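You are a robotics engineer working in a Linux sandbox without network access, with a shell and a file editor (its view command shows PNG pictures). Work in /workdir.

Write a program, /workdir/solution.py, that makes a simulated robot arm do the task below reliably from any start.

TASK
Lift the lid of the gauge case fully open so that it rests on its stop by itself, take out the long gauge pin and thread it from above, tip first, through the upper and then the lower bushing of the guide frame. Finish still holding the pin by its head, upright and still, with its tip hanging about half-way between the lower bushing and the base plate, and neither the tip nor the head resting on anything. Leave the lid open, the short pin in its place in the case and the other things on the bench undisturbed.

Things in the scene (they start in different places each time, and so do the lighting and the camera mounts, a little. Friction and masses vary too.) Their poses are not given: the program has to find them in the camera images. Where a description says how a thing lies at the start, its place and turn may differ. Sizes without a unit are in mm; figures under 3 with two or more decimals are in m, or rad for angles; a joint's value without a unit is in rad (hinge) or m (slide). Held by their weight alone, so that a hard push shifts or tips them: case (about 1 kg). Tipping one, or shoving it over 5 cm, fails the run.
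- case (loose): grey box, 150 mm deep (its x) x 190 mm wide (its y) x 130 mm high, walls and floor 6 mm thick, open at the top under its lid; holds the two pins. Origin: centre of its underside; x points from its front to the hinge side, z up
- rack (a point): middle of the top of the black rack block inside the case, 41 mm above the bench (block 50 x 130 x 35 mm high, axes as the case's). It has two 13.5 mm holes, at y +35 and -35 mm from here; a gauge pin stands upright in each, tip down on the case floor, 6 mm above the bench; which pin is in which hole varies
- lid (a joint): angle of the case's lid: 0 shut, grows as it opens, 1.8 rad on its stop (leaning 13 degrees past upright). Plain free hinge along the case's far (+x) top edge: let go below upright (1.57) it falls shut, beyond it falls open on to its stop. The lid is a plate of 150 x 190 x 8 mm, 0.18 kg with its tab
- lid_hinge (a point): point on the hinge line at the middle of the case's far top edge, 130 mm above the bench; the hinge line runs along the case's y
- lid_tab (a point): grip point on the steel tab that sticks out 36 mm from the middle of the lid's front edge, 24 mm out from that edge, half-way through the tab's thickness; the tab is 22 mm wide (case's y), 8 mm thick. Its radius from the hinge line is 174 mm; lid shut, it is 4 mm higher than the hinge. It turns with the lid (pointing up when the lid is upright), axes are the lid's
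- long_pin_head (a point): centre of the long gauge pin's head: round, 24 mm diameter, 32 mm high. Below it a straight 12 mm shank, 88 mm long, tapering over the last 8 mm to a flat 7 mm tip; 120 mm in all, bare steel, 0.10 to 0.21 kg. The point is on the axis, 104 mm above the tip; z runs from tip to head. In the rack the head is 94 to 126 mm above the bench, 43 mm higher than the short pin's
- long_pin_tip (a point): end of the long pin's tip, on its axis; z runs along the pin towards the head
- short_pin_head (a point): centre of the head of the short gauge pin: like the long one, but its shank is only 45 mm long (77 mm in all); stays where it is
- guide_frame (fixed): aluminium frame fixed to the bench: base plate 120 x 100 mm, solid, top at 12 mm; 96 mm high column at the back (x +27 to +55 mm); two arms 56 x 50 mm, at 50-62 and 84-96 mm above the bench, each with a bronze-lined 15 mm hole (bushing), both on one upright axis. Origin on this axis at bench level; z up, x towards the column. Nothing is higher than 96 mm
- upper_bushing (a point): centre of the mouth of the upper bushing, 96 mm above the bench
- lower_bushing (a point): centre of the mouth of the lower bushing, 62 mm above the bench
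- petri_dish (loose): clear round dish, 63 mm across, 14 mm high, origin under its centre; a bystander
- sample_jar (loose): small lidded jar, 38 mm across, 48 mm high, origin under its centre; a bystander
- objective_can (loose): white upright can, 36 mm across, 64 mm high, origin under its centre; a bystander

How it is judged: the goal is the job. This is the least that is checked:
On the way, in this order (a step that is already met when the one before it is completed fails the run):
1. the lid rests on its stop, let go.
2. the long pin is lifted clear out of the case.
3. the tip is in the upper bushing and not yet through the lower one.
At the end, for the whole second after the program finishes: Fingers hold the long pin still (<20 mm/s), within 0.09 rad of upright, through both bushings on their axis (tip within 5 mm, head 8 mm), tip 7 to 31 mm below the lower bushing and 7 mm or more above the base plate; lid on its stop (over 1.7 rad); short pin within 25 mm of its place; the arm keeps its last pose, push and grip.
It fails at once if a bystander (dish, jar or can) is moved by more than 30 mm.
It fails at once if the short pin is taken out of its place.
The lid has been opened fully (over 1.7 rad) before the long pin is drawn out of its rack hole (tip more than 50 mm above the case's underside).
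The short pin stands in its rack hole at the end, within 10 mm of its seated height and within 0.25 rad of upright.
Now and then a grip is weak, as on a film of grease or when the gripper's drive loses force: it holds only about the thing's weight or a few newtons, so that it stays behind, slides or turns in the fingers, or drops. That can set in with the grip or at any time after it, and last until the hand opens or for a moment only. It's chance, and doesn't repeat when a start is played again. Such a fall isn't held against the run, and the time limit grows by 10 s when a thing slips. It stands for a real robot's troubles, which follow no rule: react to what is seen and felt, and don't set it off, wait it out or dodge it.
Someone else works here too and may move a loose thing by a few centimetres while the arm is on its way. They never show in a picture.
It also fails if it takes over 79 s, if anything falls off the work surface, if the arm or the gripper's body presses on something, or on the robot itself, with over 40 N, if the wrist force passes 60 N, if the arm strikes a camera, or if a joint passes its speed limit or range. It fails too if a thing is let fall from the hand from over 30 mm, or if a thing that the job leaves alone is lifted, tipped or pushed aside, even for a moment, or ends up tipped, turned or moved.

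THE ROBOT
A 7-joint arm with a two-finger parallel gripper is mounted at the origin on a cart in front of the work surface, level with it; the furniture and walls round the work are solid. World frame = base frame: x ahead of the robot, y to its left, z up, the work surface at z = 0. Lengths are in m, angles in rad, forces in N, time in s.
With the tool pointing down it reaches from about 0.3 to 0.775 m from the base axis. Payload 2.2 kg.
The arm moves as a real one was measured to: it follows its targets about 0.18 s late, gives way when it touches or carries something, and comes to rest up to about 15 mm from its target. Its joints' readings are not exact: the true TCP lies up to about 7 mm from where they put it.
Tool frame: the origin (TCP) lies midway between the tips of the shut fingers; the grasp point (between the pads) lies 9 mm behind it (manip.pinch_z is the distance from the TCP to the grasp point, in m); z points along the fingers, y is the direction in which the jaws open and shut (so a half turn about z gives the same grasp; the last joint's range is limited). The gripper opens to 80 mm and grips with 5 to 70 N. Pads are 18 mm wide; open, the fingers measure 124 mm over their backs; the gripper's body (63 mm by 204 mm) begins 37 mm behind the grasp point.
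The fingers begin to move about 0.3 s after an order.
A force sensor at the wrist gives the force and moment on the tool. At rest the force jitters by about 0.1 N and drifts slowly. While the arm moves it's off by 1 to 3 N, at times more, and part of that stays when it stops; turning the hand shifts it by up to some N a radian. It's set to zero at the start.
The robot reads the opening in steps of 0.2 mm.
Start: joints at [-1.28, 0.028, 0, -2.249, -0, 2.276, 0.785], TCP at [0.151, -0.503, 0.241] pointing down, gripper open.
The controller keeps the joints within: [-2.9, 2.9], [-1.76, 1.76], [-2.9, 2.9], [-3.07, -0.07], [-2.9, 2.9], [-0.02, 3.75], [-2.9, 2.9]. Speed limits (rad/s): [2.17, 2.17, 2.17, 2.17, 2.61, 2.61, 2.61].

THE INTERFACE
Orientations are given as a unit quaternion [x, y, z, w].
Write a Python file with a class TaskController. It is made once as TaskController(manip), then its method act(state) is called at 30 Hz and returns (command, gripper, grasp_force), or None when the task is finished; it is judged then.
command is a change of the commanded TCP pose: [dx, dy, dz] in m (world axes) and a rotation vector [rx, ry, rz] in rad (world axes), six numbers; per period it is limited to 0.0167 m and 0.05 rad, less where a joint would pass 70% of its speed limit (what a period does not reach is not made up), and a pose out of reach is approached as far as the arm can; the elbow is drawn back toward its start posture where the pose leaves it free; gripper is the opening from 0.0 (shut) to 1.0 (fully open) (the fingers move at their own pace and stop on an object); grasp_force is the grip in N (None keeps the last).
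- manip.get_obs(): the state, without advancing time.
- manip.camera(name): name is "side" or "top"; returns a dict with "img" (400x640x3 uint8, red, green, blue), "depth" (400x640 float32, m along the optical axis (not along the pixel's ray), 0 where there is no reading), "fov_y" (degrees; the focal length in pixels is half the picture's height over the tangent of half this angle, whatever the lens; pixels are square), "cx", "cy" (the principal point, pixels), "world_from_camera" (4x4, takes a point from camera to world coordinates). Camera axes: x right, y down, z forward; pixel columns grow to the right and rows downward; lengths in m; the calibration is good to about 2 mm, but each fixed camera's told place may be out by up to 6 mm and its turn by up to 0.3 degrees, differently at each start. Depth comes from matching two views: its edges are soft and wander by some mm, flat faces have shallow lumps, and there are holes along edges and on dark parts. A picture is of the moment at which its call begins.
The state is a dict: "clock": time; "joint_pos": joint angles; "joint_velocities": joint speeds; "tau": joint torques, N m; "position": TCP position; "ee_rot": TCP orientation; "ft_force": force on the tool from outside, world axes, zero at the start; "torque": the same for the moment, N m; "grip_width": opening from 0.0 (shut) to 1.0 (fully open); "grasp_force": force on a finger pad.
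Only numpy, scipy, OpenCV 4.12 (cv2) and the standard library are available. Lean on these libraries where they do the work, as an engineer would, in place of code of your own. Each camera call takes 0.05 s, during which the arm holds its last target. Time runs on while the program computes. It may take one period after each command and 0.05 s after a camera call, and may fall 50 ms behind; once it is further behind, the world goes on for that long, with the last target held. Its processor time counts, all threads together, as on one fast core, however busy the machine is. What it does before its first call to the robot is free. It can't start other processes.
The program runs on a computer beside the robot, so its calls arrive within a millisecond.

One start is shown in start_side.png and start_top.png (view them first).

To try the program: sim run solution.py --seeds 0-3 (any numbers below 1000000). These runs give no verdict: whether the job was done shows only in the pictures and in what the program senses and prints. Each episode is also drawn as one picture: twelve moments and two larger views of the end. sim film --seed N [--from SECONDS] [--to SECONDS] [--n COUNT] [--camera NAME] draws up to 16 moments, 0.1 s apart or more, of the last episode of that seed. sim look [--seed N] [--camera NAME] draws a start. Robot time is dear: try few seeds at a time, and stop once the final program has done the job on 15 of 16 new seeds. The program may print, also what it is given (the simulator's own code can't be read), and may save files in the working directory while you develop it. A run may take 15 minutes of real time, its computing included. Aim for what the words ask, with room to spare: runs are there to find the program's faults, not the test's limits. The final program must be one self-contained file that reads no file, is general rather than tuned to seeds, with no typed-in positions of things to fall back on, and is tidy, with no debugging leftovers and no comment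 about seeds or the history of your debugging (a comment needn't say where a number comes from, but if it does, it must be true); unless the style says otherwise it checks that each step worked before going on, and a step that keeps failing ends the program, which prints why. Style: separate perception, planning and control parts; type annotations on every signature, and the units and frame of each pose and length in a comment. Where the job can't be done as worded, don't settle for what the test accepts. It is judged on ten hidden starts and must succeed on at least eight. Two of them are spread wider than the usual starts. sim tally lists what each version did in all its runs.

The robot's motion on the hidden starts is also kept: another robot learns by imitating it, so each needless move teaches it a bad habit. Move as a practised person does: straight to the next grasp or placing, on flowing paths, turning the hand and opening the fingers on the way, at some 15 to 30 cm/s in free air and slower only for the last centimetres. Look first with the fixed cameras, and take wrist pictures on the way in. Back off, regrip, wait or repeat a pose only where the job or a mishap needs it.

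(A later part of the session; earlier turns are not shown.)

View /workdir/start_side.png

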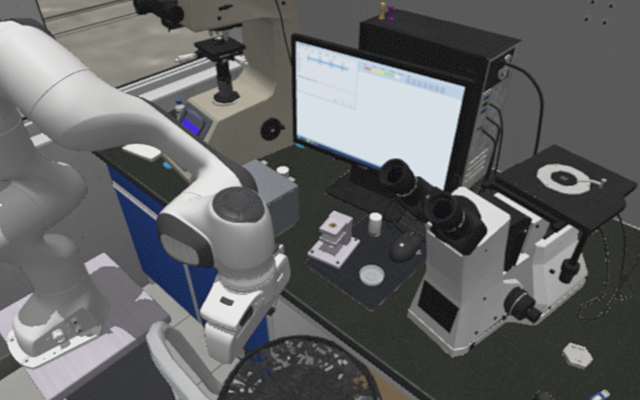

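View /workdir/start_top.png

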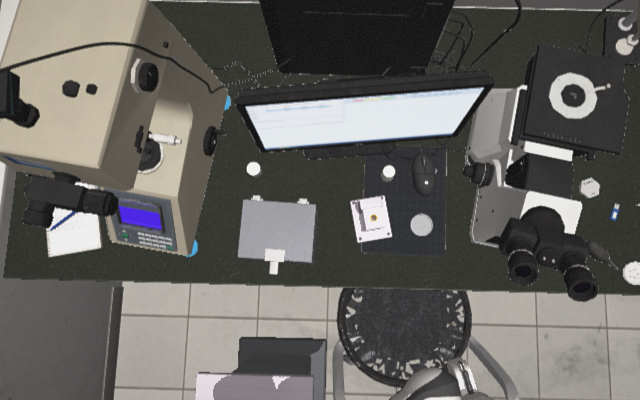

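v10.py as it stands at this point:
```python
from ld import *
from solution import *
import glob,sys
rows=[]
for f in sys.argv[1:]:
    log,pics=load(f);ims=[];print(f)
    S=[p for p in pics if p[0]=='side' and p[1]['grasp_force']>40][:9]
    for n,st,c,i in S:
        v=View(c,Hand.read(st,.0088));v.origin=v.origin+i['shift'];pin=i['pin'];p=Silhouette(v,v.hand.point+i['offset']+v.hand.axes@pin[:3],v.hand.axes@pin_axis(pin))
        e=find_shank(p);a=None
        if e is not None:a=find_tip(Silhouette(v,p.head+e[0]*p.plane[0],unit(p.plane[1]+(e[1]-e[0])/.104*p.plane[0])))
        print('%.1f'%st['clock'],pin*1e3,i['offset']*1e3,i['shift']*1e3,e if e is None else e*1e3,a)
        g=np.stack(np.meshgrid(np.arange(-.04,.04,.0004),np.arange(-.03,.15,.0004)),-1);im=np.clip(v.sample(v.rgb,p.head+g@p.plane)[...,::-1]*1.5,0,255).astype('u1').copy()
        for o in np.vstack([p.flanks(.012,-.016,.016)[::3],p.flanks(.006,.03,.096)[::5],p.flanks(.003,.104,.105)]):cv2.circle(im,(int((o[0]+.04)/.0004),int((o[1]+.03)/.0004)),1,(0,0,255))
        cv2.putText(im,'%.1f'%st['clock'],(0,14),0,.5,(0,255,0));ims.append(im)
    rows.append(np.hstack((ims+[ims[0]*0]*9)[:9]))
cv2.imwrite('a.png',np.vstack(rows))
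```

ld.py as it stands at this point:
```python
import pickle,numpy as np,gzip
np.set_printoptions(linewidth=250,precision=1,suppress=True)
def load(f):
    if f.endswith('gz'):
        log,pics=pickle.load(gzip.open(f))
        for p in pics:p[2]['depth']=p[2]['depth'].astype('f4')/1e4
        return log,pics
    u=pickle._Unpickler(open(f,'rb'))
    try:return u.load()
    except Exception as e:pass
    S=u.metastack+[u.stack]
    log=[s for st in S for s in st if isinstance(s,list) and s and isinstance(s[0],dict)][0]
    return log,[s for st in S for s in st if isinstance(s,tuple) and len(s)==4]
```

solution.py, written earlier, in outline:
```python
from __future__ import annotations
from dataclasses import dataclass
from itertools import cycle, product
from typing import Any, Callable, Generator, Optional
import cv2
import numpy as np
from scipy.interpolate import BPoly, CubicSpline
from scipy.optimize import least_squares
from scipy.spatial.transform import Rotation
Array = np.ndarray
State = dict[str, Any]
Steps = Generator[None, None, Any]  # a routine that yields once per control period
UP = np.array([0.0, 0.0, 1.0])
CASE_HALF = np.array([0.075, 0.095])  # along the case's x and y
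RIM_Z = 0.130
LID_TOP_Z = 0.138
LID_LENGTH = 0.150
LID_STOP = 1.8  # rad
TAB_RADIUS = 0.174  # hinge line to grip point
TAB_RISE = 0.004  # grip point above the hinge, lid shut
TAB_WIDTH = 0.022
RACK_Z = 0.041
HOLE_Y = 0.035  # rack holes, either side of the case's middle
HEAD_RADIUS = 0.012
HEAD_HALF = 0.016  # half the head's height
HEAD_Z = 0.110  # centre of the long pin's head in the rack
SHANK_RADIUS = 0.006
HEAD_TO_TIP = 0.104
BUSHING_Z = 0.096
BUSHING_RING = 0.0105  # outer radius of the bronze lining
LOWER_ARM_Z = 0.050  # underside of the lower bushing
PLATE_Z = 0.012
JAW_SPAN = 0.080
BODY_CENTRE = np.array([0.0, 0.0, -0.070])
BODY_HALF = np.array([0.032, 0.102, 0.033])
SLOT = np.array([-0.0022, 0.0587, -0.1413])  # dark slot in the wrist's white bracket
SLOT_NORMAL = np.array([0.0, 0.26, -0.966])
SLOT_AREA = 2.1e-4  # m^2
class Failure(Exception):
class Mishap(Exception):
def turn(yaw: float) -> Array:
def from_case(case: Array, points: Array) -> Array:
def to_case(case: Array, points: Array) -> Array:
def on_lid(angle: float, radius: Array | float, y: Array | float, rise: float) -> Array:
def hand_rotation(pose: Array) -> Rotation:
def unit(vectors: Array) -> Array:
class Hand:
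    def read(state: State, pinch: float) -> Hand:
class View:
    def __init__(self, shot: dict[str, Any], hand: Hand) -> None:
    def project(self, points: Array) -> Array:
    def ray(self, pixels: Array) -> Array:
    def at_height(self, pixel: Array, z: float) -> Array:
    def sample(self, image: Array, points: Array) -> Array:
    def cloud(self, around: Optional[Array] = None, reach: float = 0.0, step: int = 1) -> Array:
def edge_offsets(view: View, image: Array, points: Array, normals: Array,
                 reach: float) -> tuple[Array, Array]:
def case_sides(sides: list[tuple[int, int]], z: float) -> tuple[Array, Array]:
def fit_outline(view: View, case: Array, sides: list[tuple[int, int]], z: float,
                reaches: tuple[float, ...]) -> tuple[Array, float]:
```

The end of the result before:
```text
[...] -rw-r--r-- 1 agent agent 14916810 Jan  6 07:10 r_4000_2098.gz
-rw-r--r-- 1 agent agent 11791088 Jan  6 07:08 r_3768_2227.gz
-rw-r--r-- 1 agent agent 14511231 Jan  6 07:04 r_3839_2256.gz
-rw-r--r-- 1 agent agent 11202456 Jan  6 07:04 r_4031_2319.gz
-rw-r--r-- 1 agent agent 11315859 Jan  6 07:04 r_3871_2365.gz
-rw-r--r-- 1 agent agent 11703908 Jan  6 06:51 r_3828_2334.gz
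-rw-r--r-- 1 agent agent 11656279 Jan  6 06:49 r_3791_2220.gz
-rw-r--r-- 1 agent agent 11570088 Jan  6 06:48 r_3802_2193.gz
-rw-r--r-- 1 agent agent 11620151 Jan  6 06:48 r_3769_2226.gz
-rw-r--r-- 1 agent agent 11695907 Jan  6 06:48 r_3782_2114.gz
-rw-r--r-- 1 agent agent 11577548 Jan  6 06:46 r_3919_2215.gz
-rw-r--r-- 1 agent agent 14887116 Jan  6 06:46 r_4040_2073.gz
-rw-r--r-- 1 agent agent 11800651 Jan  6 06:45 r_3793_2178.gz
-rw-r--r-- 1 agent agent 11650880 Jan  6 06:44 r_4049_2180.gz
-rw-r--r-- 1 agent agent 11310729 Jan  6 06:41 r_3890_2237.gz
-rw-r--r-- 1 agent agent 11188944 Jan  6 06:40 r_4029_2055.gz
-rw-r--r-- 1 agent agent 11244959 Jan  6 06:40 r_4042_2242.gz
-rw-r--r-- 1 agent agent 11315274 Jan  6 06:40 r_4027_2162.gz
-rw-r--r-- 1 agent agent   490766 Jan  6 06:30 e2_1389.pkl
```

```bash
cd /workdir && sed -n 1098,1300p solution.py; cat ex.py ba.py
```

```bash
cd /workdir && python v10.py data/r_3913_2207.gz data/r_4019_2286.gz data/r_3818_2401.gz
```

View /workdir/a.png

```text
        self.slipped |= abs(scene.pin.value[2] - gripped_at) > 0.005

    def thread_pin(self) -> Steps:
        """Lower the pin through both bushings, giving way sideways once it is in."""
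        arm, scene = self.arm, self.scene
        yield from self.arrive(0.0025, 0.45)
        self.pin_in_frame = True
        arm.move(self.threading_pose(FINAL_TIP_Z), speed=0.04 if self.slipped else 0.065)
        if (yield from self.lower_pin()):
            return
        tip_z = scene.tip(arm.hand)[2]
        if tip_z < LOWER_ARM_Z - 0.005:
            self.slipped = True
            return
        self.pin_in_frame = False
        self.blocks += 1
        scene.note_slip()
        if tip_z > BUSHING_Z - 0.006:
            scene.note_touch(arm.hand, BUSHING_Z)
        raise Mishap("the tip is blocked")

    def lower_pin(self) -> Steps:
        """See a downward stroke through; stop and return False if the tip meets something."""
        arm = self.arm
        while arm.time_left > -0.2:
            if self.scene.tip(arm.hand)[2] < BUSHING_Z:
                arm.feedback[[0, 1, 3, 4]] = 0
            yield
            if arm.push[2] > self.BLOCKED:
                arm.stop()
                return False
            self.check_grip()
        return True

    def regrip(self, head: Array, yaw: float) -> Steps:
        """Stand the pin in its hole, where its head's centre is at `head` (m, world), and grip it afresh."""
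        arm, grasp = self.arm, head_pose(head, yaw)
        if self.holding:
            if arm.push[2] < self.BLOCKED / 2:
                arm.move(at_height(arm.goal, grasp[2]), speed=0.05)
                yield from self.lower_pin()
            yield from self.let_go()
        else:
            above = backed_off(grasp, 0.045)
            yield from self.withdraw(above[2])
            arm.move(above)
            yield from self.arrive(0.003, 0.15)
        arm.move(grasp, speed=0.08)
        yield from self.arrive(0.003, 0.15)
        yield from self.grip_pin(head)

    def reseat_pin(self) -> Steps:
        """After a slip: grip the threaded pin afresh on the base plate and lift it to its height."""
        arm = self.arm
        yield from self.regrip(np.r_[self.scene.bushing[:2], PLATE_Z + HEAD_TO_TIP], self.frame_yaw)
        arm.feedback[2] = 1
        arm.move(at_height(arm.goal, arm.goal[2] + FINAL_TIP_Z - PLATE_Z), speed=0.06)

    def check_pin(self) -> Steps:
        """The pin must hang at its height in a sound grip."""
        yield from self.arrive(0.005, -0.2)
        if abs(self.scene.tip(self.arm.hand)[2] - FINAL_TIP_Z) > 0.006:
            self.slipped = True
        if ring_exposure(self.scene.look_side(), self.scene.bushing) < 0.5:
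            self.slipped = True
        yield from self.tick()
        if self.slipped:
            raise Mishap("the pin has slid in the fingers")

    # Building blocks -------------------------------------------------------------------

    def check_grip(self) -> None:
        """Notice a lost thing, and a grip on the pin that has gone weak."""
        arm = self.arm
        if arm.width < self.holding - 0.008:
            self.holding = 0.0
            raise Mishap("it slipped out of the fingers")
        if self.holding == 2 * HEAD_RADIUS and arm.state["grasp_force"] < 0.35 * self.PIN_GRIP:
            if not self.slipped:
                self.scene.note_slip()
            self.slipped = True

    def tick(self) -> Steps:
        """Let one period pass, watching the grip and for bumps."""
        yield
        self.check_grip()
        if np.linalg.norm(self.arm.push) > self.BUMP:
            yield from self.recoil()
            raise Mishap("the hand bumped into something")

    def recoil(self) -> Steps:
        """Stop and give way to a push."""
        arm = self.arm
        arm.stop()
        arm.trim[:] = 0
        arm.move(arm.goal + np.r_[0.01 * unit(arm.push), np.zeros(3)], speed=0.06)
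        while arm.time_left > -0.1:
            yield
        arm.force_zero = arm.force.copy()

    def pause(self, duration: float) -> Steps:
        """Let `duration` s pass."""
        end = self.arm.time + duration
        while self.arm.time < end:
            yield from self.tick()

    def until(self, time_left: float) -> Steps:
        """Wait, for one period at least, until the strokes have only `time_left` s to run."""
        yield from self.tick()
        while self.arm.time_left > time_left:
            yield from self.tick()

    def glance(self, look: Callable[[], Any]) -> Steps:
        """Take a picture on the move; the order before it runs early, as it is held for longer."""
        self.arm.early = 0.025
        yield
        self.arm.early = 0.0
        self.check_grip()
        look()

    def arrive(self, tolerance: float, time_left: float) -> Steps:
        """Wait until the strokes have `time_left` s to run and the hand is within `tolerance` m of its path."""
        arm = self.arm
        yield from self.until(time_left)
        end = arm.time + 2.0
        while np.linalg.norm(arm.error[:3] * arm.feedback[:3]) > tolerance:
            if arm.time > end:
                raise Mishap("the hand does not get to its place")
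            yield from self.tick()

    def rise_to(self, z: float) -> Steps:
        """Draw the hand straight up to height z, if it is lower."""
        if self.arm.goal[2] < z:
            self.arm.move(at_height(self.arm.goal, z), speed=0.15)
            yield from self.until(0.2)

    def withdraw(self, z: float) -> Steps:
        """Lift the empty hand to height z and open it; rising first takes the fingers off the pin."""
        self.arm.opening, self.arm.feedback[:] = self.OPENING, 1
        yield from self.rise_to(z)
        yield from self.let_go()

    def reach(self, grasp: Callable[[], Array], looks: list[Callable[[], Any]]) -> Steps:
        """Flow on from the stroke to the standoff into the grasp (a hand pose), following it by sight."""
        arm, next_look = self.arm, cycle(looks)
        for time_left in (1.1, 0.87, 0.64):
            yield from self.until(time_left)
            yield from self.glance(next(next_look))
            arm.amend(backed_off(grasp(), self.STANDOFF))
        yield from self.until(0.5)
        arm.move(grasp(), speed=0.11)
        for _ in range(4):
            yield from self.pause(0.13)
            yield from self.glance(next(next_look))
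            if np.linalg.norm(grasp()[:3] - arm.goal[:3]) > 0.008:
                raise Mishap("the case has been moved")
            arm.amend(grasp())
        yield from self.arrive(0.003, 0.2)

    def close_on(self, size: float, grip: float) -> Steps:
        """Shut the fingers with `grip` N on something `size` m wide."""
        arm = self.arm
        arm.opening, arm.grip = 0.0, grip
        end, before = arm.time + 1.5, JAW_SPAN
        while arm.time < end and not before - 0.0005 < arm.width < size + 0.004:
            if arm.width < size + 0.012:
                arm.feedback[:] = 0
            before = arm.width
            yield
        if abs(arm.width - size) > 0.004:
            raise Mishap("the fingers missed")
        self.holding = size

    def let_go(self) -> Steps:
        """Open the fingers and wait until they are clear."""
        self.arm.opening, self.holding = self.OPENING, 0.0
        end = self.arm.time + 1.2
        while self.arm.width < 0.034 and self.arm.time < end:
            yield
        self.arm.feedback[:] = 1
from ld import *
from solution import *
import glob,os
from multiprocessing import Pool
def one(f):
    log,pics=load(f);O=[];b=pics[-1][3]['bushing'];c0=pics[1][3]['case'];sh=pics[-1][3]['shift'];nb=0;cs=[]
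    tg=[l for l in log if l['grasp_force']>40 and l['point'][2]<.115][0]
    for k,(n,st,c,i) in enumerate(pics):
        v=View(c,Hand.read(st,.0088));cam=(v.origin.copy(),v.axes,v.focal,v.centre)
        if n=='side':v.origin=v.origin+sh
        if k==0:O.append(('b',n,st,v.project(b),cam));O.append(('c',n,st,v.project(np.r_[c0[:2],.138]),cam));continue
        if n=='side' and nb<3 and st['clock']<tg['clock']:
            s=find_bushing(v,b,.03)
            if s is not None:O.append(('b',n,st,v.project(s),cam));nb+=1
        if n=='side' and st['clock']<tg['clock']:
            r=find_case_walls(v,c0)
            if r is not None:
                cs.append(r)
                if 1<k<8:O.append(('f',n,st,v.project(np.r_[r[:2],0]),cam));cb=r
        p=find_slot(v,v.hand.point+v.hand.axes@SLOT+i['offset'],.015)
        if p is not None:O.append(('s',n,st,p,cam))
    case=c0+np.median(cs[-4:],0)-cb
    th=[l for l in log if l['clock']>tg['clock']+2 and l['point'][2]<.215][0]
    return f,O,b,tg,th,c0,case,[p[3]['pin'] for p in pics if p[1]['clock']>tg['clock']+.2][0]
pickle.dump(Pool(4).map(one,[f for f in sorted(glob.glob('data/r_*gz')) if os.path.getmtime(f)>os.path.getmtime('inj.py')]),open('obs.pkl','wb'))
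import pickle,numpy as np
from t3 import fk,R
np.set_printoptions(linewidth=250,precision=1,suppress=True)
D=pickle.load(open('obs.pkl','rb'));S0=np.array([-.0022,.0587,-.1413])
def sk(v):return np.array([[0,-v[2],v[1]],[v[2],0,-v[0]],[-v[1],v[0],0]])
N=23;G=5;rows=[];rhs=[];tags=[]
for r,(f,O,b,tg,th,c0,case,pin) in enumerate(D):
    o=G+r*N
    def new():return np.zeros((3,G+N*len(D)))
    for k,n,st,uv,(org,ax,fo,ce) in O:
        A=new()
        if k=='b':X=b;A[:2,o+19:o+21]=np.eye(2)
        elif k in'cf':
            X=np.r_[c0[:2],.138*(k=='c')];A[:2,o+21:o+23]=np.eye(2)
            if k=='f':A[:2,3:5]=np.eye(2)
        else:
            p,Rm,J=fk(st['joint_pos']);w=Rm@(S0-[0,0,.0088]);A[:,o+12:o+19]=J[:3]-sk(w)@J[3:];X=p+w;A[:,:3]=Rm
        c=o+6*(n=='side');A[:,c:c+3]-=np.eye(3);A[:,c+3:c+6]+=sk(X-org)
        q=(X-org)@ax;P=np.array([[1,0,-q[0]/q[2]],[0,1,-q[1]/q[2]]])@ax.T
        s={'b':.0005,'s':.0006,'c':.0005,'f':.001}[k]
        rows.append(P@A/s);rhs.append((uv-(q[:2]/q[2]*fo+ce))*q[2]/fo/s);tags+= [(r,k,n,st['clock'],s,st['position'])]
A=np.vstack(rows);y=np.hstack(rhs)
pr=np.r_[[.0003]*3,.01,.01,np.tile(np.r_[[.0035]*3,[.002]*3,[.0035]*3,[.002]*3,[.003]*7,[.02]*4],len(D))]
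w=np.ones(len(y))
for _ in range(8):
    H=A.T@(A*w[:,None])+np.diag(pr**-2.);x=np.linalg.solve(H,A.T@(w*y));e=y-A@x;w=1/(1+(e/2)**2)
print(x[:5]*1e3)
e=e.reshape(-1,2)*np.array([t[4] for t in tags])[:,None]*1e3
for k,n in(('s','top'),('s','side'),('f','side'),('b','top'),('b','side')):print(k,n,e[[t[1]==k and t[2]==n for t in tags]].std(0))
for r,(f,O,b,tg,th,c0,case,pin) in enumerate(D):
    z=x[G+r*N:G+r*N+N]
    def true(st,l):
        p,Rm,J=fk(st['joint_pos']);w_=Rm@[0,0,l-.0088];return p+w_+(J[:3]-sk(w_)@J[3:])@z[12:19],Rm
    t,Rm=true(th,.101);est=th['point']+Rm[:,2]*.101;g,Rg=true(tg,0);d=R.from_euler('z',-case[2]).apply(g-np.r_[case[:2]+z[21:23],0]);d[1]-=np.sign(d[1])*.035
    print(f[7:16],'tip true-est',(t-np.r_[z[19:21],0]-est)*1e3,'grasp in case',d*1e3)
```

```text
data/r_3913_2207.gz
11.2 [-0.5  0.  -2.7 -1.   0. ] [ 4.7  1.7 -3.7] [ 4.7 -1.7  0. ] [ 1.2 -0.5] None
11.3 [-1.7 -0.1 -2.7 -2.3 -0.1] [ 5.9  0.7 -3.9] [ 4.7 -1.7  0. ] [-0.5  2.3] None
11.5 [ -2.2  -0.1  -2.7 -12.1  -0.7] [ 6.1  0.5 -4. ] [ 4.7 -1.7  0. ] None None
13.0 [ -2.2  -0.1  -3.8 -12.1  -0.7] [ 5.3  0.8 -4.2] [ 4.7 -1.7  0. ] None None
13.2 [ -2.2  -0.1  -3.8 -12.1  -0.7] [ 5.5  0.6 -4.1] [ 4.7 -1.7  0. ] None None
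13.3 [ -2.2  -0.1  -3.8 -12.1  -0.7] [ 5.6  0.5 -4. ] [ 4.7 -1.7  0. ] None None
14.9 [ -2.2  -0.1  -3.7 -12.1  -0.7] [ 5.2  0.7 -4.2] [ 4.7 -1.7  0. ] None None
15.1 [ -2.2  -0.1  -3.7 -12.1  -0.7] [ 5.5  0.5 -4.1] [ 4.7 -1.7  0. ] None None
15.2 [ -2.2  -0.1  -3.7 -12.1  -0.7] [ 5.7  0.4 -4. ] [ 4.7 -1.7  0. ] None None
data/r_4019_2286.gz
11.6 [-0.2  0.  -2.6 -0.7  0. ] [ 5.9  7.6 -5.6] [15.6 11.6  0. ] [ 8.2 11.8] -0.014999999999999979
11.8 [ -7.6  -0.3 -21.  -63.5  -0.4] [ 6.7  7.  -4.9] [15.6 11.6  0. ] None None
11.9 [ -7.6  -0.3 -21.  -63.5  -0.4] [ 6.8  6.9 -4.8] [15.6 11.6  0. ] None None
13.2 [ -7.5  -0.4  -2.5 -64.1  -1.3] [ 5.3  6.3 -4.1] [15.6 11.6  0. ] None None
13.4 [ -7.5  -0.4  -2.5 -64.1  -1.3] [ 5.6  6.1 -3.4] [15.6 11.6  0. ] None None
13.5 [ -7.5  -0.4  -2.5 -64.1  -1.3] [ 5.8  6.  -3.4] [15.6 11.6  0. ] None None
15.1 [ -7.5  -0.4  -1.5 -64.2  -1.3] [ 5.3  6.2 -3.4] [15.6 11.6  0. ] None None
15.2 [ -7.5  -0.4  -1.5 -64.2  -1.3] [ 5.5  6.  -3.3] [15.6 11.6  0. ] None None
15.3 [ -7.5  -0.4  -1.5 -64.2  -1.3] [ 5.6  5.9 -3.2] [15.6 11.6  0. ] None None
data/r_3818_2401.gz
11.5 [ 0.3  0.  -2.8 -1.4  0. ] [-4.4  8.8 -2.4] [-3.7  4.3  0. ] [-0.8  0.5] -0.001999999999999966
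11.7 [ 1.4 -0.5 -3.8  0.7 -4.1] [-4.9  9.2 -3.9] [-3.7  4.3  0. ] [-1.8 -0.7] -0.0009999999999999653
11.8 [ 2.1 -0.6 -4.1  0.8 -5.2] [-4.9  9.  -4.2] [-3.7  4.3  0. ] [-1.8 -1.2] -0.0009999999999999653
14.3 [ 2.5 -0.7 -4.2 -0.4 -5.9] [-4.4  7.2 -3.8] [-3.7  4.3  0. ] None None
14.4 [ 2.5 -0.7 -4.2 -0.4 -5.9] [-4.7  6.9 -4.5] [-3.7  4.3  0. ] None None
```

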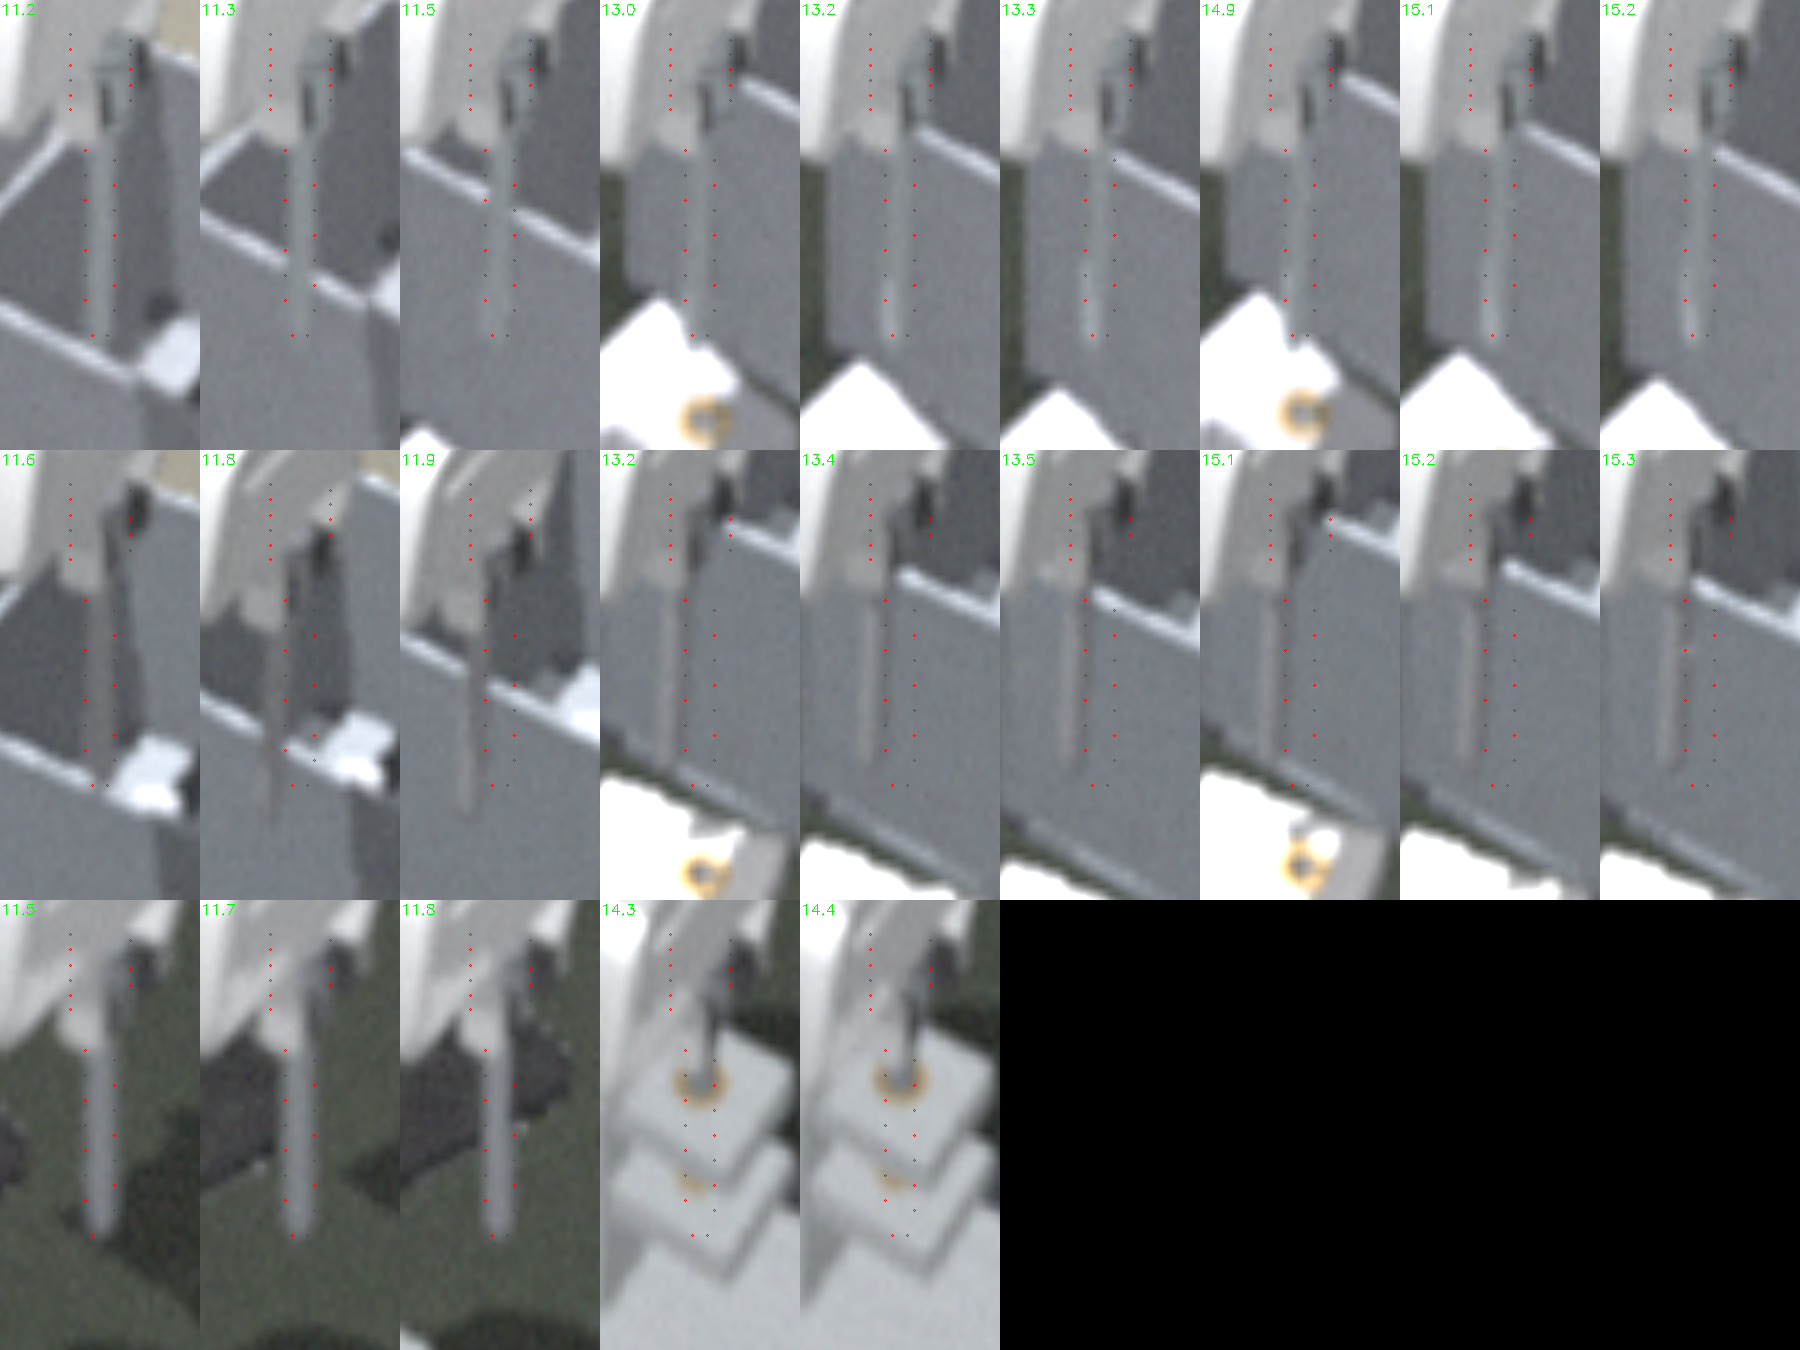

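```bash
cd /workdir && cat > u1.py <<'E'
from ld import *
from solution import *
import sys
log,pics=load(sys.argv[1]);b=pics[-1][3]['bushing'];print(b,pics[-1][2]['world_from_camera'][:3,3]*1e3,pics[0][2]['world_from_camera'][:3,3]*1e3)
T=np.array([p[1]['clock'] for p in pics])
for l in log[::2]:
    if l['clock']>11.5 and l['point'][2]<.215:
        pin=pics[min(np.searchsorted(T,l['clock']),len(pics)-1)][3]['pin'];h=Hand.read(l,.0088)
        print('%.2f'%l['clock'],(l['point']+h.axes@(pin[:3]+.104*pin_axis(pin))-b*[1,1,0])*1e3,'axis',(l['point']+h.axes[:,2]*.101-b)[:2]*1e3,h.axes[:2,2]*1e3,'push',l['push'],np.array(l['torque'])*10)
E
python u1.py data/r_3913_2207.gz; python ex.py; python ba.py
```

```text
[ 0.5 -0.2  0.1] [-139.  -930.4  940.4] [ 391.3 -220.7 1433.8]
12.10 [ -1.2   0.7 111.8] axis [ 2.1 -0.4] [ 7.5 -4.5] push [ 0.3 -0.1 -0.9] [1.  0.5 0.1]
12.17 [ -1.    0.6 107.7] axis [ 2.3 -0.5] [ 7.9 -4.9] push [-0.  -0.2 -0.5] [1.1 0.5 0.1]
12.23 [ -0.7   0.4 104.7] axis [ 2.6 -0.7] [ 8.4 -5.5] push [-0.  -0.1 -0.3] [1.2 0.4 0.2]
12.30 [ -0.3   0.2 102.3] axis [ 3.  -0.9] [ 9.1 -5.9] push [-0.2 -0.  -0.4] [1.2 0.5 0.2]
12.37 [ 0.   0.  99.9] axis [ 3.3 -1.1] [ 9.8 -6. ] push [ 0.1  0.1 -0.2] [1.2 0.4 0.2]
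12.43 [ 0.2 -0.  97.2] axis [ 3.5 -1.1] [10.5 -5.6] push [ 0.1  0.  -0. ] [1.1 0.4 0.2]
12.50 [ 1.8 -0.4 96. ] axis [ 5.1 -1.5] [15.5 -6.8] push [-0.1  0.3  5.5] [2.1 1.4 0.1]
12.57 [ 2.8 -0.6 96. ] axis [ 6.2 -1.7] [19.2 -7.8] push [-0.4  0.3  6.4] [2.6 3.1 0.1]
12.63 [ 3.7 -0.8 95.8] axis [ 7.  -1.9] [22.5 -9.1] push [-0.8  0.5  8.1] [3.3 3.9 0.1]
12.70 [ 4.1 -0.9 96.2] axis [ 7.4 -2. ] [23.4 -9.3] push [-0.7  0.4  4.7] [2.5 2.9 0.1]
12.77 [ 3.2 -0.4 97. ] axis [ 6.6 -1.5] [18.3 -6.6] push [ 0.2  0.1 -0.1] [1.2 0.5 0.2]
12.88 [  2.2   0.4 104.9] axis [ 5.5 -0.7] [10.8 -1.3] push [ 0.3 -0.1 -1.4] [1.2 0.5 0.2]
14.00 [ -1.7   0.3 109.9] axis [ 1.6 -0.8] [ 7.5 -3.8] push [ 0.3 -0.  -0.9] [1.1 0.2 0.2]
14.07 [ -1.4   0.  106.2] axis [ 1.9 -1. ] [ 7.9 -4.4] push [ 0.4 -0.5 -0.9] [1.1 0.3 0.2]
14.13 [ -1.   -0.2 103.6] axis [ 2.3 -1.3] [ 8.6 -4.9] push [ 0.2 -0.1 -0.7] [1.1 0.4 0.2]
14.20 [ -0.5  -0.5 101.5] axis [ 2.8 -1.6] [ 9.3 -5.4] push [ 0.2 -0.1 -0.4] [1.  0.3 0.2]
14.27 [-0.2 -0.7 99.3] axis [ 3.2 -1.7] [10.  -5.8] push [ 0.2 -0.1 -0.5] [1.2 0.2 0.2]
14.33 [-0.1 -0.7 96.5] axis [ 3.2 -1.7] [10.3 -6.1] push [ 0.4  0.1 -0.1] [1.1 0.2 0.2]
14.40 [ 1.7 -1.1 96.1] axis [ 5.1 -2.2] [15.8 -8.4] push [0.3 0.1 4.4] [2.4 1.8 0.1]
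14.47 [ 2.6 -1.2 96. ] axis [ 5.9 -2.3] [18.9 -9.5] push [-0.4  0.3  6.6] [2.4 3.1 0.1]
14.53 [ 3.3 -1.4 95.9] axis [ 6.6 -2.5] [ 22.1 -10.4] push [-1.   0.7  8.9] [3.7 3.8 0. ]
14.60 [ 3.4 -1.5 96.2] axis [ 6.7 -2.6] [ 22.3 -10.3] push [-0.7  0.7  5.1] [2.6 3.  0.1]
14.67 [ 2.2 -1.1 97.1] axis [ 5.6 -2.2] [16.2 -7.2] push [-0.   0.1  0.2] [1.2 0.6 0.1]
14.78 [  0.7  -0.8 105. ] axis [ 4.1 -1.9] [ 8.  -2.2] push [ 0.2  0.  -1.1] [1.3 0.5 0.2]
15.90 [ -4.4  -2.  109.6] axis [-1.1 -3.1] [ 7.9 -2. ] push [-0.1  0.1 -1. ] [1.1 0.4 0. ]
15.97 [ -4.1  -2.2 106. ] axis [-0.8 -3.3] [ 8.4 -2.5] push [-0.5  0.3 -0.8] [1.  0.5 0.1]
16.03 [ -3.6  -2.5 103.4] axis [-0.3 -3.6] [ 9.1 -3. ] push [ 0.1  0.1 -0.7] [1.  0.4 0.1]
16.10 [ -3.1  -2.7 101.3] axis [ 0.2 -3.8] [ 9.9 -3.5] push [-0.1 -0.1 -0.5] [1.1 0.4 0.1]
16.17 [-2.8 -2.8 99.1] axis [ 0.6 -3.9] [10.5 -4. ] push [-0.  -0.4 -0.5] [1.  0.2 0.1]
16.23 [-2.7 -2.9 96.4] axis [ 0.6 -4. ] [10.9 -4.3] push [-0.2 -0.3  0. ] [1.4 0.7 0.1]
16.30 [-0.9 -3.4 96.1] axis [ 2.5 -4.5] [16.6 -6.9] push [-0.2  0.2  4.1] [2.9 1.9 0. ]
16.37 [-0.1 -3.5 96. ] axis [ 3.2 -4.6] [19.5 -8.1] push [-0.7  0.5  6.8] [2.8 3.2 0.1]
16.43 [ 0.7 -3.8 95.9] axis [ 4.  -4.9] [22.5 -9.4] push [-1.2  0.9  9.2] [4.5 3.7 0.1]
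16.50 [ 0.8 -3.7 96.2] axis [ 4.1 -4.8] [22.7 -9.4] push [-1.5  0.6  5.1] [2.  2.5 0.1]
16.57 [-0.4 -3.1 97. ] axis [ 3.  -4.2] [16.5 -6.3] push [-0.4  0.2 -0.2] [1.3 0.7 0.2]
16.68 [ -1.3  -2.2 104.9] axis [ 2.  -3.3] [ 8.  -1.2] push [-0.2 -0.4 -1.5] [0.9 0.8 0.1]
17.80 [  1.1   3.3 109.7] axis [4.4 2.2] [ 7.4 -2.9] push [-0.2 -0.1 -0.9] [1.1 0.4 0.1]
17.87 [  1.5   3.2 106.1] axis [4.8 2.1] [ 8.  -3.4] push [-0.4 -0.  -1. ] [1.2 0.5 0.2]
17.93 [  1.9   3.  103.6] axis [5.3 1.9] [ 8.7 -3.9] push [-0.2  0.2 -0.6] [1.1 0.4 0.1]
18.00 [  2.4   2.7 101.6] axis [5.8 1.7] [ 9.5 -4.4] push [ 0.1  0.  -1. ] [1.1 0.2 0.1]
18.07 [ 2.8  2.6 99.4] axis [6.1 1.5] [10.2 -4.9] push [ 0.5 -0.4 -0.6] [1.  0.2 0.1]
18.13 [ 2.9  2.6 96.6] axis [6.2 1.5] [10.5 -5.2] push [ 0.2 -0.5 -0.3] [1.1 0.4 0.2]
18.20 [ 2.7  2.7 93.2] axis [6.  1.6] [10.5 -5.3] push [ 0.1 -0.5 -0.3] [1.1 0.4 0.1]
18.27 [ 2.4  2.7 89.1] axis [5.7 1.6] [10.2 -5.4] push [ 0.2 -0.2 -0.3] [1.1 0.2 0.1]
18.33 [ 2.1  2.8 84.8] axis [5.4 1.7] [ 9.8 -5.4] push [ 0.1 -0.1 -0.6] [1.5 0.3 0.1]
18.40 [ 1.9  2.9 80.4] axis [5.3 1.8] [ 9.4 -5.5] push [ 0.2 -0.3 -0.3] [1.4 0.4 0.2]
18.47 [ 1.9  2.9 76. ] axis [5.2 1.8] [ 9.2 -5.7] push [0.1 0.1 0.1] [1.5 0.3 0.1]
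18.53 [ 1.9  2.9 71.7] axis [5.2 1.8] [ 9.1 -5.9] push [ 0.3  0.4 -0.4] [1.3 0.4 0.2]
18.60 [ 1.9  2.8 67.4] axis [5.2 1.7] [ 9.  -6.1] push [ 0.6 -0.1 -0.5] [1.1 0.4 0.2]
18.67 [ 1.9  2.6 63.1] axis [5.2 1.6] [ 9.  -6.3] push [ 0.4 -0.5 -0.2] [1.  0.4 0.1]
18.73 [ 2.   2.5 58.8] axis [5.3 1.4] [ 8.9 -6.6] push [ 0.1 -0.1 -0.4] [1.2 0.4 0.2]
18.80 [ 2.1  2.5 54.6] axis [5.4 1.4] [ 8.8 -6.7] push [ 0.3  0.5 -0.4] [ 5.  -0.5  0.1]
18.87 [ 2.3  3.  50.5] axis [5.6 1.9] [ 8.5 -6.5] push [ 0.   0.4 -0.4] [2.1 0.5 0.1]
18.93 [ 2.6  3.1 46.7] axis [5.9 2. ] [ 8.5 -6.6] push [-0.1  0.2 -0. ] [1.8 0.4 0.1]
19.00 [ 2.7  2.9 43.2] axis [6.  1.8] [ 8.4 -6.8] push [-0.3  0.5 -0.1] [2.8 0.5 0.1]
19.07 [ 2.7  2.9 40.1] axis [6.1 1.8] [ 8.1 -6.9] push [ 0.1  0.7 -0.1] [2.6 0.4 0.1]
19.13 [ 2.8  2.8 37.7] axis [6.1 1.7] [ 8. -7.] push [ 0.2  0.5 -0.1] [2.6 0.3 0.1]
19.20 [ 2.9  2.7 35.8] axis [6.2 1.6] [ 8.1 -7.2] push [-0.   0.4 -0.3] [2.4 0.3 0.1]
19.27 [ 3.   2.6 34.5] axis [6.3 1.5] [ 8.2 -7.3] push [ 0.1  0.2 -0.4] [2.3 0.3 0.1]
19.33 [ 2.9  2.6 33.8] axis [6.2 1.5] [ 7.9 -7.2] push [ 0.1  0.4 -0.3] [2.2 0.2 0.1]
19.40 [ 2.8  2.6 33.8] axis [6.2 1.5] [ 7.8 -7.2] push [ 0.   0.5 -0.3] [2.4 0.  0.2]
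19.47 [ 2.8  2.6 33.8] axis [6.2 1.5] [ 7.8 -7.2] push [-0.1  0.5 -0.2] [2.5 0.1 0.2]
19.53 [ 2.8  2.6 33.8] axis [6.2 1.5] [ 7.8 -7.2] push [-0.   0.5 -0.2] [2.6 0.2 0.3]
19.60 [ 2.8  2.6 33.8] axis [6.1 1.5] [ 7.8 -7.2] push [-0.   0.5 -0.3] [2.6 0.2 0.2]
19.72 [ 2.8  2.6 33.7] axis [6.1 1.5] [ 7.8 -7.1] push [ 0.   0.5 -0.2] [2.7 0.2 0.2]
[ 0.1  0.2  0.3 -0.6  0.4]
s top [0.6 0.4]
s side [0.3 0.4]
f side [0.5 0.5]
b top [0.2 0.3]
b side [0.1 0.1]
3738_2298 tip true-est [-1.8  0.4  0.6] grasp in case [-22.4   4.  105.5]
3768_2227 tip true-est [-1.3  0.5  0.5] grasp in case [-20.2   1.7 106.7]
3818_2401 tip true-est [-1.   0.4  2. ] grasp in case [-23.6   0.2 108.2]
3839_2256 tip true-est [-1.6  0.1  1.2] grasp in case [-24.6   0.7 107.9]
3844_2270 tip true-est [-1.6  0.5  0.2] grasp in case [-20.8   0.5 108.1]
3847_2062 tip true-est [-2.3  0.3  0.6] grasp in case [-21.    1.6 105.9]
3862_2171 tip true-est [-1.5  0.2  1.1] grasp in case [-23.5  -1.1 108.1]
3871_2365 tip true-est [-2.   0.   0.5] grasp in case [-20.3   1.8 106.9]
3913_2207 tip true-est [-2.   0.9  1.2] grasp in case [-17.1   5.7 108.2]
4000_2098 tip true-est [-1.4  0.2  0.9] grasp in case [-19.4  -0.1 108.1]
4014_2176 tip true-est [-1.3  1.4  1. ] grasp in case [-20.5   1.2 108.4]
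4019_2286 tip true-est [-0.7  1.4  2.3] grasp in case [-20.3   0.1 111.2]
4031_2319 tip true-est [-1.3  1.3  0.4] grasp in case [-20.9   1.3 106.1]
4053_2254 tip true-est [-0.7  0.2  0.7] grasp in case [-20.4   0.1 107.2]
4094_2112 tip true-est [-2.2  0.1  1.8] grasp in case [-22.7  -1.3 109.2]
```

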